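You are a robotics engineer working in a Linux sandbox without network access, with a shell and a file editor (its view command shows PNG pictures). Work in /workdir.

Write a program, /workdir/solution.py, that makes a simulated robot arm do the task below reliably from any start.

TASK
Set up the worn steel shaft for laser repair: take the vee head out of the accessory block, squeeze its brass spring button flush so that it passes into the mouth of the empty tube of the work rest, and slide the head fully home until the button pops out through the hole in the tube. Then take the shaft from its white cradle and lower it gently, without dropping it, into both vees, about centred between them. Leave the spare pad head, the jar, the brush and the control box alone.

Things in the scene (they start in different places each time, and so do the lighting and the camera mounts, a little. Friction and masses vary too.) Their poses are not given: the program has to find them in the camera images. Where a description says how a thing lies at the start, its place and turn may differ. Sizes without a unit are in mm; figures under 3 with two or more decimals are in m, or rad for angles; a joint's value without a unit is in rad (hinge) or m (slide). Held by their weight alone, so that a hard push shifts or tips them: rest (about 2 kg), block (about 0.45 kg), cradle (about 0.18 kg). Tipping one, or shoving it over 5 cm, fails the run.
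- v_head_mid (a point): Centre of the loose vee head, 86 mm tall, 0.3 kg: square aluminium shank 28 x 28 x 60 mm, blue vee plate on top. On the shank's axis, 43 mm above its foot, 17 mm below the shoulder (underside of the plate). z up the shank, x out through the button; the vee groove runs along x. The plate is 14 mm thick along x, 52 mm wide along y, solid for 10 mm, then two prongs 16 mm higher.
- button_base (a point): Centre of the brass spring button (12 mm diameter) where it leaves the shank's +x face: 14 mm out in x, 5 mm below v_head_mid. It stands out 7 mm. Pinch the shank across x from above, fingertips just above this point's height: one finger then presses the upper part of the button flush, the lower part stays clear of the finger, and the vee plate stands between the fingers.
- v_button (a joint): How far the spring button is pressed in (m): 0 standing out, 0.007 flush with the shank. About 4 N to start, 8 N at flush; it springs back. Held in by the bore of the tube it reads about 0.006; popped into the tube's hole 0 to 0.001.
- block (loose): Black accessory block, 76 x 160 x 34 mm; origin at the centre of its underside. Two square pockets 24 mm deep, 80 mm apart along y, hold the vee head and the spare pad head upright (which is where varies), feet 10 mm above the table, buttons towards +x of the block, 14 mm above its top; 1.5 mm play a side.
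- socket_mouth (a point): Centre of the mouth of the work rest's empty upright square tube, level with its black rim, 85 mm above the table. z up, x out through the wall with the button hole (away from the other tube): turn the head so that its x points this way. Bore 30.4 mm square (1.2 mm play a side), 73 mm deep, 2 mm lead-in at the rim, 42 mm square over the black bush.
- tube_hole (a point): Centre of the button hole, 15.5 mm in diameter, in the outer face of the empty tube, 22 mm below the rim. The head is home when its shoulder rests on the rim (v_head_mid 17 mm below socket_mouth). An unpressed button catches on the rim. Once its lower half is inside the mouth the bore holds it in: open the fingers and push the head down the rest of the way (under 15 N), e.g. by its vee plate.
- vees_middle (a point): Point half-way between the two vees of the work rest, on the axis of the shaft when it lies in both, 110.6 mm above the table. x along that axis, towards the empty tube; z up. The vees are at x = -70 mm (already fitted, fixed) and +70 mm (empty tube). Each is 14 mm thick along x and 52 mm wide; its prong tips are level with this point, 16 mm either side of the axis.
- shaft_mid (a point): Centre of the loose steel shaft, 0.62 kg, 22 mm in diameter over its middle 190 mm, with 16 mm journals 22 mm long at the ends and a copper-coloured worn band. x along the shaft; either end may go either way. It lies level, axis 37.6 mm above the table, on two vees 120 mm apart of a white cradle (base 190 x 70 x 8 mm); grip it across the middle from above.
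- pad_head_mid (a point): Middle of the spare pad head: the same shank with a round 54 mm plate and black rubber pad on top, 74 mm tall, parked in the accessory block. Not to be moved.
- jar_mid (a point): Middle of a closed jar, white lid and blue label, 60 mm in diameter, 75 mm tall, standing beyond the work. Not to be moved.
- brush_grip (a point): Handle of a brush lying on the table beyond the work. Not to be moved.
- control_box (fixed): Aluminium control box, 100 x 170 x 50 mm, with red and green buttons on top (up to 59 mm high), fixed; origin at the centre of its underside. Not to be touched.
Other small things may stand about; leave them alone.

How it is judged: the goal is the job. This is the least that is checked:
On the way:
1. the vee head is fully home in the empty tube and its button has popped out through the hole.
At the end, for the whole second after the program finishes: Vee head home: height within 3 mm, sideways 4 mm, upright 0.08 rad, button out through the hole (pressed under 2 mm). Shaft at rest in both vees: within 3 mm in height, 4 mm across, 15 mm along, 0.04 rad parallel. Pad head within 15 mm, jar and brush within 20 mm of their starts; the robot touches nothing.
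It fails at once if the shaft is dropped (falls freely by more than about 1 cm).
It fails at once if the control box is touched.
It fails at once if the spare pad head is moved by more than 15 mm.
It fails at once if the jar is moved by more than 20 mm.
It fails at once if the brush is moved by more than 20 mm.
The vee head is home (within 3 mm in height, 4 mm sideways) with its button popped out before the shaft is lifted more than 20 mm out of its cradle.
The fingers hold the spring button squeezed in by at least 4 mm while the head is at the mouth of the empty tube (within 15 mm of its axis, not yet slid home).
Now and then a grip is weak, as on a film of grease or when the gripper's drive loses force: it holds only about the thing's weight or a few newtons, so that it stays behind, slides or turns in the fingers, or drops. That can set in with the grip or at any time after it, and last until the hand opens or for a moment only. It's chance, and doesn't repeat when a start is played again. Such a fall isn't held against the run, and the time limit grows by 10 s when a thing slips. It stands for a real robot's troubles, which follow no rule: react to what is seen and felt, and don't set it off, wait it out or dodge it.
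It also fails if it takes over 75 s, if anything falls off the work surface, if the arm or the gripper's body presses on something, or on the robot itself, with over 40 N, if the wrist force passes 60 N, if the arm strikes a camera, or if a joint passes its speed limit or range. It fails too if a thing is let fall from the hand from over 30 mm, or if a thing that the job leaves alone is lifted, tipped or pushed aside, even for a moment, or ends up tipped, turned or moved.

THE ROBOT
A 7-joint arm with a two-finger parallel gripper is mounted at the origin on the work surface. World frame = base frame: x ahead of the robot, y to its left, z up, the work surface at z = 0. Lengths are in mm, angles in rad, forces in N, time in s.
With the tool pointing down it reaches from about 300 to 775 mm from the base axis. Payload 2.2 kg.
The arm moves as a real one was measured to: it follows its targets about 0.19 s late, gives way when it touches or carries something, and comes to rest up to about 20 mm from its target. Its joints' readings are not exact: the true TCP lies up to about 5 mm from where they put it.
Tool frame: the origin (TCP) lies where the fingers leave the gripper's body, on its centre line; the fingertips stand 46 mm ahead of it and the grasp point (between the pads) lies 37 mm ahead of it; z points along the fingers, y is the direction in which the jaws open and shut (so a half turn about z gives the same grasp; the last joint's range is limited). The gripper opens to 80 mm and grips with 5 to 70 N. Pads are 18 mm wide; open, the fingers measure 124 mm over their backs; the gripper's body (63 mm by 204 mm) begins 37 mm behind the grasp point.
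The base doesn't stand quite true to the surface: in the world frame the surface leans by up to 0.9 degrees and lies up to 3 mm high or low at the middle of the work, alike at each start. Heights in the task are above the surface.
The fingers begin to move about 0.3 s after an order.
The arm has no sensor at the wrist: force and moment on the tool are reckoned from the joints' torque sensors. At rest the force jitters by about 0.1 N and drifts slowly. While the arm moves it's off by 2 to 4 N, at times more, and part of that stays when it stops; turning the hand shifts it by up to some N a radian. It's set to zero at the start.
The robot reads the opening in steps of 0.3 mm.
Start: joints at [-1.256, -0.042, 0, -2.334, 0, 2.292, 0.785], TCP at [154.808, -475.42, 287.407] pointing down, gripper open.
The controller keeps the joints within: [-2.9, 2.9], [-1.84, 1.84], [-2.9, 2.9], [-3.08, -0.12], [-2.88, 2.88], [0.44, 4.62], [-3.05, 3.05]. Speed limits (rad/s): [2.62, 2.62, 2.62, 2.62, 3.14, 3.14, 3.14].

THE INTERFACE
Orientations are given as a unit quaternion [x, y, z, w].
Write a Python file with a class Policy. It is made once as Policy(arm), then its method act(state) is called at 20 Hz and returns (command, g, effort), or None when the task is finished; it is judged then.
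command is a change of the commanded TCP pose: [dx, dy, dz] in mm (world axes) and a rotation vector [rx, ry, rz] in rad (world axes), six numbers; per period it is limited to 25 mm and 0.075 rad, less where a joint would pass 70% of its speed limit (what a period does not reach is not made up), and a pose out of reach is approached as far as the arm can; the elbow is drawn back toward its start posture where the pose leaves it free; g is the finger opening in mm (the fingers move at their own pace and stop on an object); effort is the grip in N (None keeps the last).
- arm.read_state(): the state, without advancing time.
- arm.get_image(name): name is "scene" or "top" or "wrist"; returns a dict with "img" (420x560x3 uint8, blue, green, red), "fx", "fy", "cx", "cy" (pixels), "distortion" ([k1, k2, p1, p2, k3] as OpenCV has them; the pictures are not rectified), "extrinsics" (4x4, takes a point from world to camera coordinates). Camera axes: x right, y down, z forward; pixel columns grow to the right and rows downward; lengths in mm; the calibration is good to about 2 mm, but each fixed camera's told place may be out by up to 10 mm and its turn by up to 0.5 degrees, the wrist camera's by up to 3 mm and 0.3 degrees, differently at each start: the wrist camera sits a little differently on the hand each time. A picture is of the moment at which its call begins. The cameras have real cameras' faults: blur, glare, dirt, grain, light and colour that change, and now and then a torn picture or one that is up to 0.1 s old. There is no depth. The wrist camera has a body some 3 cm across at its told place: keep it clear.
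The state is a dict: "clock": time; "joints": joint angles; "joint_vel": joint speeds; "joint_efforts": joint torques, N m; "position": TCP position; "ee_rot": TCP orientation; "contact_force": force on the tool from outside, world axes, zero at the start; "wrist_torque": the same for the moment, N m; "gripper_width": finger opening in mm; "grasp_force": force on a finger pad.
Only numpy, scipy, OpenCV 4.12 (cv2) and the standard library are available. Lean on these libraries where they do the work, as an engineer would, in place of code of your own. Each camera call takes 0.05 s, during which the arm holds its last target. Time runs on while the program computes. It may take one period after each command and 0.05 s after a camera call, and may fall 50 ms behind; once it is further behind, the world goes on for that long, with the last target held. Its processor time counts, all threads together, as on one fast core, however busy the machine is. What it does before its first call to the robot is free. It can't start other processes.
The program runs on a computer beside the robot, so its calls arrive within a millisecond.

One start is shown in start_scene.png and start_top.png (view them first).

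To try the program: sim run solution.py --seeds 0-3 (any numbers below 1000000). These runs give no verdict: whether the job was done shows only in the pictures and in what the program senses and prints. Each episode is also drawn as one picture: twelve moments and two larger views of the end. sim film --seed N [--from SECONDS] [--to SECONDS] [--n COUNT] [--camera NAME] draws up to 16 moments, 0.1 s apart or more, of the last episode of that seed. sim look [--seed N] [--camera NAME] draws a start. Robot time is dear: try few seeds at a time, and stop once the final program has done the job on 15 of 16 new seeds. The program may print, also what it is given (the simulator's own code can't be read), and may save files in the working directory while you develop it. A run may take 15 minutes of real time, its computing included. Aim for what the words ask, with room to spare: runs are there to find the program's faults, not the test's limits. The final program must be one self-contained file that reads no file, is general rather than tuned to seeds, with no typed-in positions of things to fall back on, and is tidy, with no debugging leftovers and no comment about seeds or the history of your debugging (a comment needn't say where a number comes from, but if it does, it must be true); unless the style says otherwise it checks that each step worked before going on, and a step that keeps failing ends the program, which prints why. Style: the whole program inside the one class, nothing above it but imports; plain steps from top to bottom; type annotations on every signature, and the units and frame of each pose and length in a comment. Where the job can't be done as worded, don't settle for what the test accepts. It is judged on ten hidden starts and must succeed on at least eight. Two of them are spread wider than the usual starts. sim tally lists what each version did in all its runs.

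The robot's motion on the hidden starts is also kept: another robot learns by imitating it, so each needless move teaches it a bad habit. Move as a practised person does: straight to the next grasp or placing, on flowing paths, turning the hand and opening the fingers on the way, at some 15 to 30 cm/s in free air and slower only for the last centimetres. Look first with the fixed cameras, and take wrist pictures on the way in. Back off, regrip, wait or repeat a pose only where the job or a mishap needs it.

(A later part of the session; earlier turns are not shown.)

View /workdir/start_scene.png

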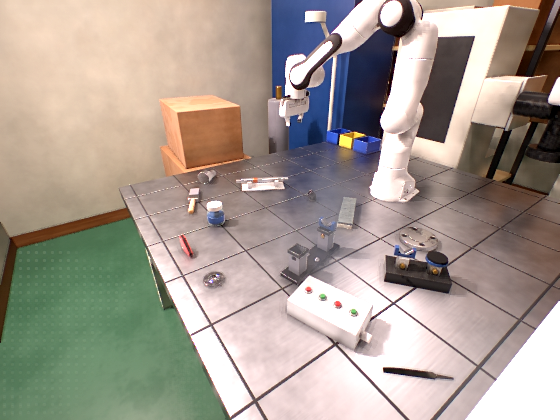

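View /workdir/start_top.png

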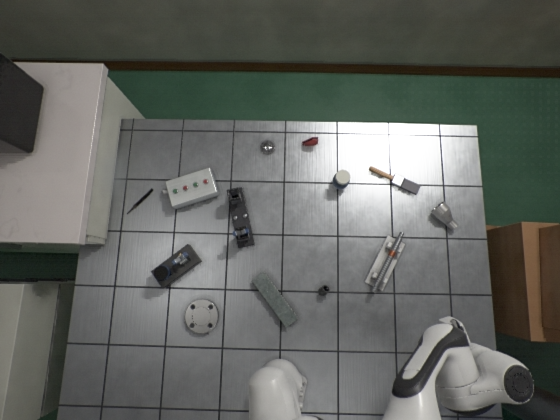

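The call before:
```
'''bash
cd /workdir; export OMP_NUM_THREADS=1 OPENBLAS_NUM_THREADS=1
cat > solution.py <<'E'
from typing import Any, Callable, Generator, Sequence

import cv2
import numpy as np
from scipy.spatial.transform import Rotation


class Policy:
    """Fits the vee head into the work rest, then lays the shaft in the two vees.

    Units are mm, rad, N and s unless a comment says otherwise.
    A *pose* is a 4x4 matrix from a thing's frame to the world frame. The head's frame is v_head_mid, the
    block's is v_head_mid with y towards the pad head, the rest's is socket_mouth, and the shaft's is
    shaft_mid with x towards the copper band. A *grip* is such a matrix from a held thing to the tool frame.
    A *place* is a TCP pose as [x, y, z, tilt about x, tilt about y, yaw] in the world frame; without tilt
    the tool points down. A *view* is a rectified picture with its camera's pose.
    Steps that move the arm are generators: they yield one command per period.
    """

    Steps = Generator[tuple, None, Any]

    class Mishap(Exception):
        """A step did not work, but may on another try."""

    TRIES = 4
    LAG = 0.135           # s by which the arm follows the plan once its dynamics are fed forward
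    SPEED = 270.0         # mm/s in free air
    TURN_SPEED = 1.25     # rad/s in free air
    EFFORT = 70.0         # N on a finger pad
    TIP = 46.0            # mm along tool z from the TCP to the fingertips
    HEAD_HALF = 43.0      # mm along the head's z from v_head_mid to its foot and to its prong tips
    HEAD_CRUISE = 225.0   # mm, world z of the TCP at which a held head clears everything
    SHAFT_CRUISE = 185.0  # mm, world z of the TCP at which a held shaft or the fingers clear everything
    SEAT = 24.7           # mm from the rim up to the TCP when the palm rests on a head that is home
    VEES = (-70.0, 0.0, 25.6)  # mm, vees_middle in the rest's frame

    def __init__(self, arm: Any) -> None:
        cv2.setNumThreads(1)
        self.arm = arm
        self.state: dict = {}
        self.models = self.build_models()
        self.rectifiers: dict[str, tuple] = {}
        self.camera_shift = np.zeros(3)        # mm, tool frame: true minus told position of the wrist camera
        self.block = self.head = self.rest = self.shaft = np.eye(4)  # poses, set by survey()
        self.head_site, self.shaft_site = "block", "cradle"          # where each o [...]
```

```text
0 [ 470. -207. -138.] [573. -49.   6.] [396. 329.   2.] [0.52 0.47 0.46] btn 0.30 1.84 0.13 0.53 [-1.12  1.09 -0.29] roll 0.0
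0 [ 470. -210. -140.] [573. -49.   6.] [396. 329.   2.] [0.53 0.46 0.44] btn 0.29 0.77 0.1 0.53 [-1.12  1.09 -0.29] roll 0.0
1 [ 500. -411.   14.] [524. 194.  44.] [446. 305.  20.] [0.5  0.55 0.47] btn 0.22 0.48 0.12 0.47 [-0.75 -1.95 -0.05] roll -0.32
1 [ 500. -411.   14.] [524. 194.  44.] [446. 305.  20.] [0.5  0.55 0.47] btn 0.22 0.47 0.11 0.47 [-0.75 -1.95 -0.05] roll -0.32
2 [ 532. -296.   -4.] [660.  87.  28.] [424. 315.   0.] [0.48 0.53 0.58] btn 0.24 0.44 0.13 0.55 [ 0.88  0.17 -0.69] roll 0.0
2 [ 532. -296.   -4.] [660.  87.  28.] [424. 315.   0.] [0.49 0.53 0.58] btn 0.24 0.65 0.11 0.55 [ 0.88  0.17 -0.69] roll 0.0
3 [ 500. -285.  152.] [605. -17.   8.] [452. 344.  -6.] [0.57 0.46 0.54] btn 0.15 0.44 0.1 0.55 [1.32 0.2  2.35] roll 0.0
3 [ 500. -285.  152.] [605. -17.   8.] [452. 344.  -6.] [0.57 0.46 0.54] btn 0.10 0.44 0.11 0.55 [1.32 0.2  2.35] roll 0.0
4 [ 517. -286.  166.] [ 653. -105.   10.] [419. 213. -25.] [0.49 0.49 0.45] btn 0.20 0.45 0.11 0.65 [-1.59  0.32  0.67] roll 0.0
4 [ 520. -289.  166.] [ 653. -105.   10.] [415. 213. -27.] [0.5  0.5  0.48] btn 0.19 0.44 0.11 0.65 [-1.59  0.32  0.67] roll 0.0
5 [372. 204.   0.] [631. 161.  18.] [ 507. -290.   22.] [0.48 0.5  0.5 ] btn 0.41 0.46 0.11 0.62 [2.56 0.62 1.59] roll 0.0
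5 [372. 204.   0.] [631. 161.  18.] [ 507. -290.   22.] [0.48 0.49 0.5 ] btn 0.43 0.5 0.11 0.62 [2.56 0.62 1.59] roll 0.0
6 [632. 230. 162.] [597.  13.  36.] [ 436. -243.   -2.] [0.56 0.54 0.53] btn 0.07 0.45 0.11 0.52 [-0.01 -1.1  -0.46] roll 0.0
6 [632. 230. 162.] [597.  13.  36.] [ 436. -243.   -2.] [0.57 0.53 0.53] btn 0.08 0.46 0.11 0.52 [-0.01 -1.1  -0.46] roll 0.0
7 [ 392.  275. -166.] [571.  88.  22.] [ 422. -340.   17.] [0.55 0.5  0.56] btn 0.21 0.47 0.11 0.54 [ 0.63  1.02 -1.58] roll 0.0
7 [ 392.  275. -166.] [571.  88.  22.] [ 422. -340.   17.] [0.56 0.5  0.55] btn 0.25 0.44 0.11 0.54 [ 0.63  1.02 -1.58] roll 0.0
8 [ 468. -180. -144.] [700. -34.  14.] [448. 407.   0.] [0.51 0.55 0.64] btn 0.23 0.49 0.12 0.58 [ 0.7  -0.73 -0.3 ] roll 0.0
8 [ 468. -180. -144.] [700. -34.  14.] [448. 407.   0.] [0.51 0.55 0.64] btn 0.23 0.51 0.13 0.58 [ 0.7  -0.73 -0.3 ] roll 0.0
9 [ 544.  262. -150.] [557. -98.  36.] [ 499. -411.  -21.] [0.5  0.48 0.57] btn 0.08 0.5 0.13 0.58 [ 0.67  1.2  -0.43] roll 0.0
9 [ 544.  262. -148.] [557. -98.  36.] [ 498. -410.  -21.] [0.51 0.47 0.56] btn 0.14 0.47 0.11 0.58 [ 0.67  1.2  -0.43] roll 0.0
10 [ 416. -305. -168.] [676. -90.  12.] [509. 177. -18.] [0.49 0.5  0.59] btn 0.24 0.56 0.19 0.50 [-0.91 -1.5   1.01] roll 0.0
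10 [ 416. -305. -168.] [676. -90.  12.] [509. 177. -18.] [0.49 0.5  0.59] btn 0.24 0.47 0.12 0.50 [-0.91 -1.5   1.01] roll 0.0
11 [ 420.  460. -174.] [621. -41.   6.] [ 454. -402.  -19.] [0.54 0.47 0.46] btn 0.37 0.5 0.11 0.60 [-1.63  0.75  0.87] roll 0.0
11 [ 420.  460. -174.] [621. -41.   6.] [ 453. -403.  -16.] [0.54 0.47 0.48] btn 0.39 0.49 0.12 0.60 [-1.63  0.75  0.87] roll 0.0
12 [ 415. -157. -170.] [568. 171.  10.] [373. 259.  32.] [0.52 0.45 0.54] btn 0.23 0.45 0.1 0.70 [ 1.75 -0.17 -1.37] roll -0.32
12 [ 415. -157. -170.] [568. 171.  10.] [373. 259.  32.] [0.52 0.46 0.54] btn 0.23 0.66 0.13 0.70 [ 1.75 -0.17 -1.37] roll -0.32
13 [ 428. -192.  172.] [611.  78.  18.] [330. 309.  32.] [0.54 0.5  0.49] btn 0.20 0.5 0.12 0.59 [ 0.53  1.42 -0.99] roll 0.0
13 [ 428. -192.  172.] [611.  74.  16.] [327. 318.  28.] [0.54 0.51 0.53] btn 0.36 0.67 0.19 0.59 [ 0.53  1.42 -0.99] roll 0.0
14 [580. 215. 168.] [578.  -5.   6.] [ 373. -194.  -13.] [0.55 0.47 0.41] btn 0.18 0.44 0.12 0.50 [ 1.1  -2.26 -0.91] roll 0.0
14 [580. 215. 168.] [578.  -5.   6.] [ 373. -194.  -13.] [0.55 0.47 0.41] btn 0.22 0.48 0.11 0.50 [ 1.1  -2.26 -0.91] roll 0.0
15 [420. 352.  36.] [536. 107.  40.] [ 420. -246.    1.] [0.55 0.5  0.56] btn 0.48 0.47 0.11 0.61 [-0.58  0.73 -0.08] roll 0.0
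15 [420. 352.  36.] [536. 107.  40.] [ 420. -246.    1.] [0.56 0.49 0.57] btn 0.51 0.48 0.11 0.61 [-0.58  0.73 -0.08] roll 0.0
```

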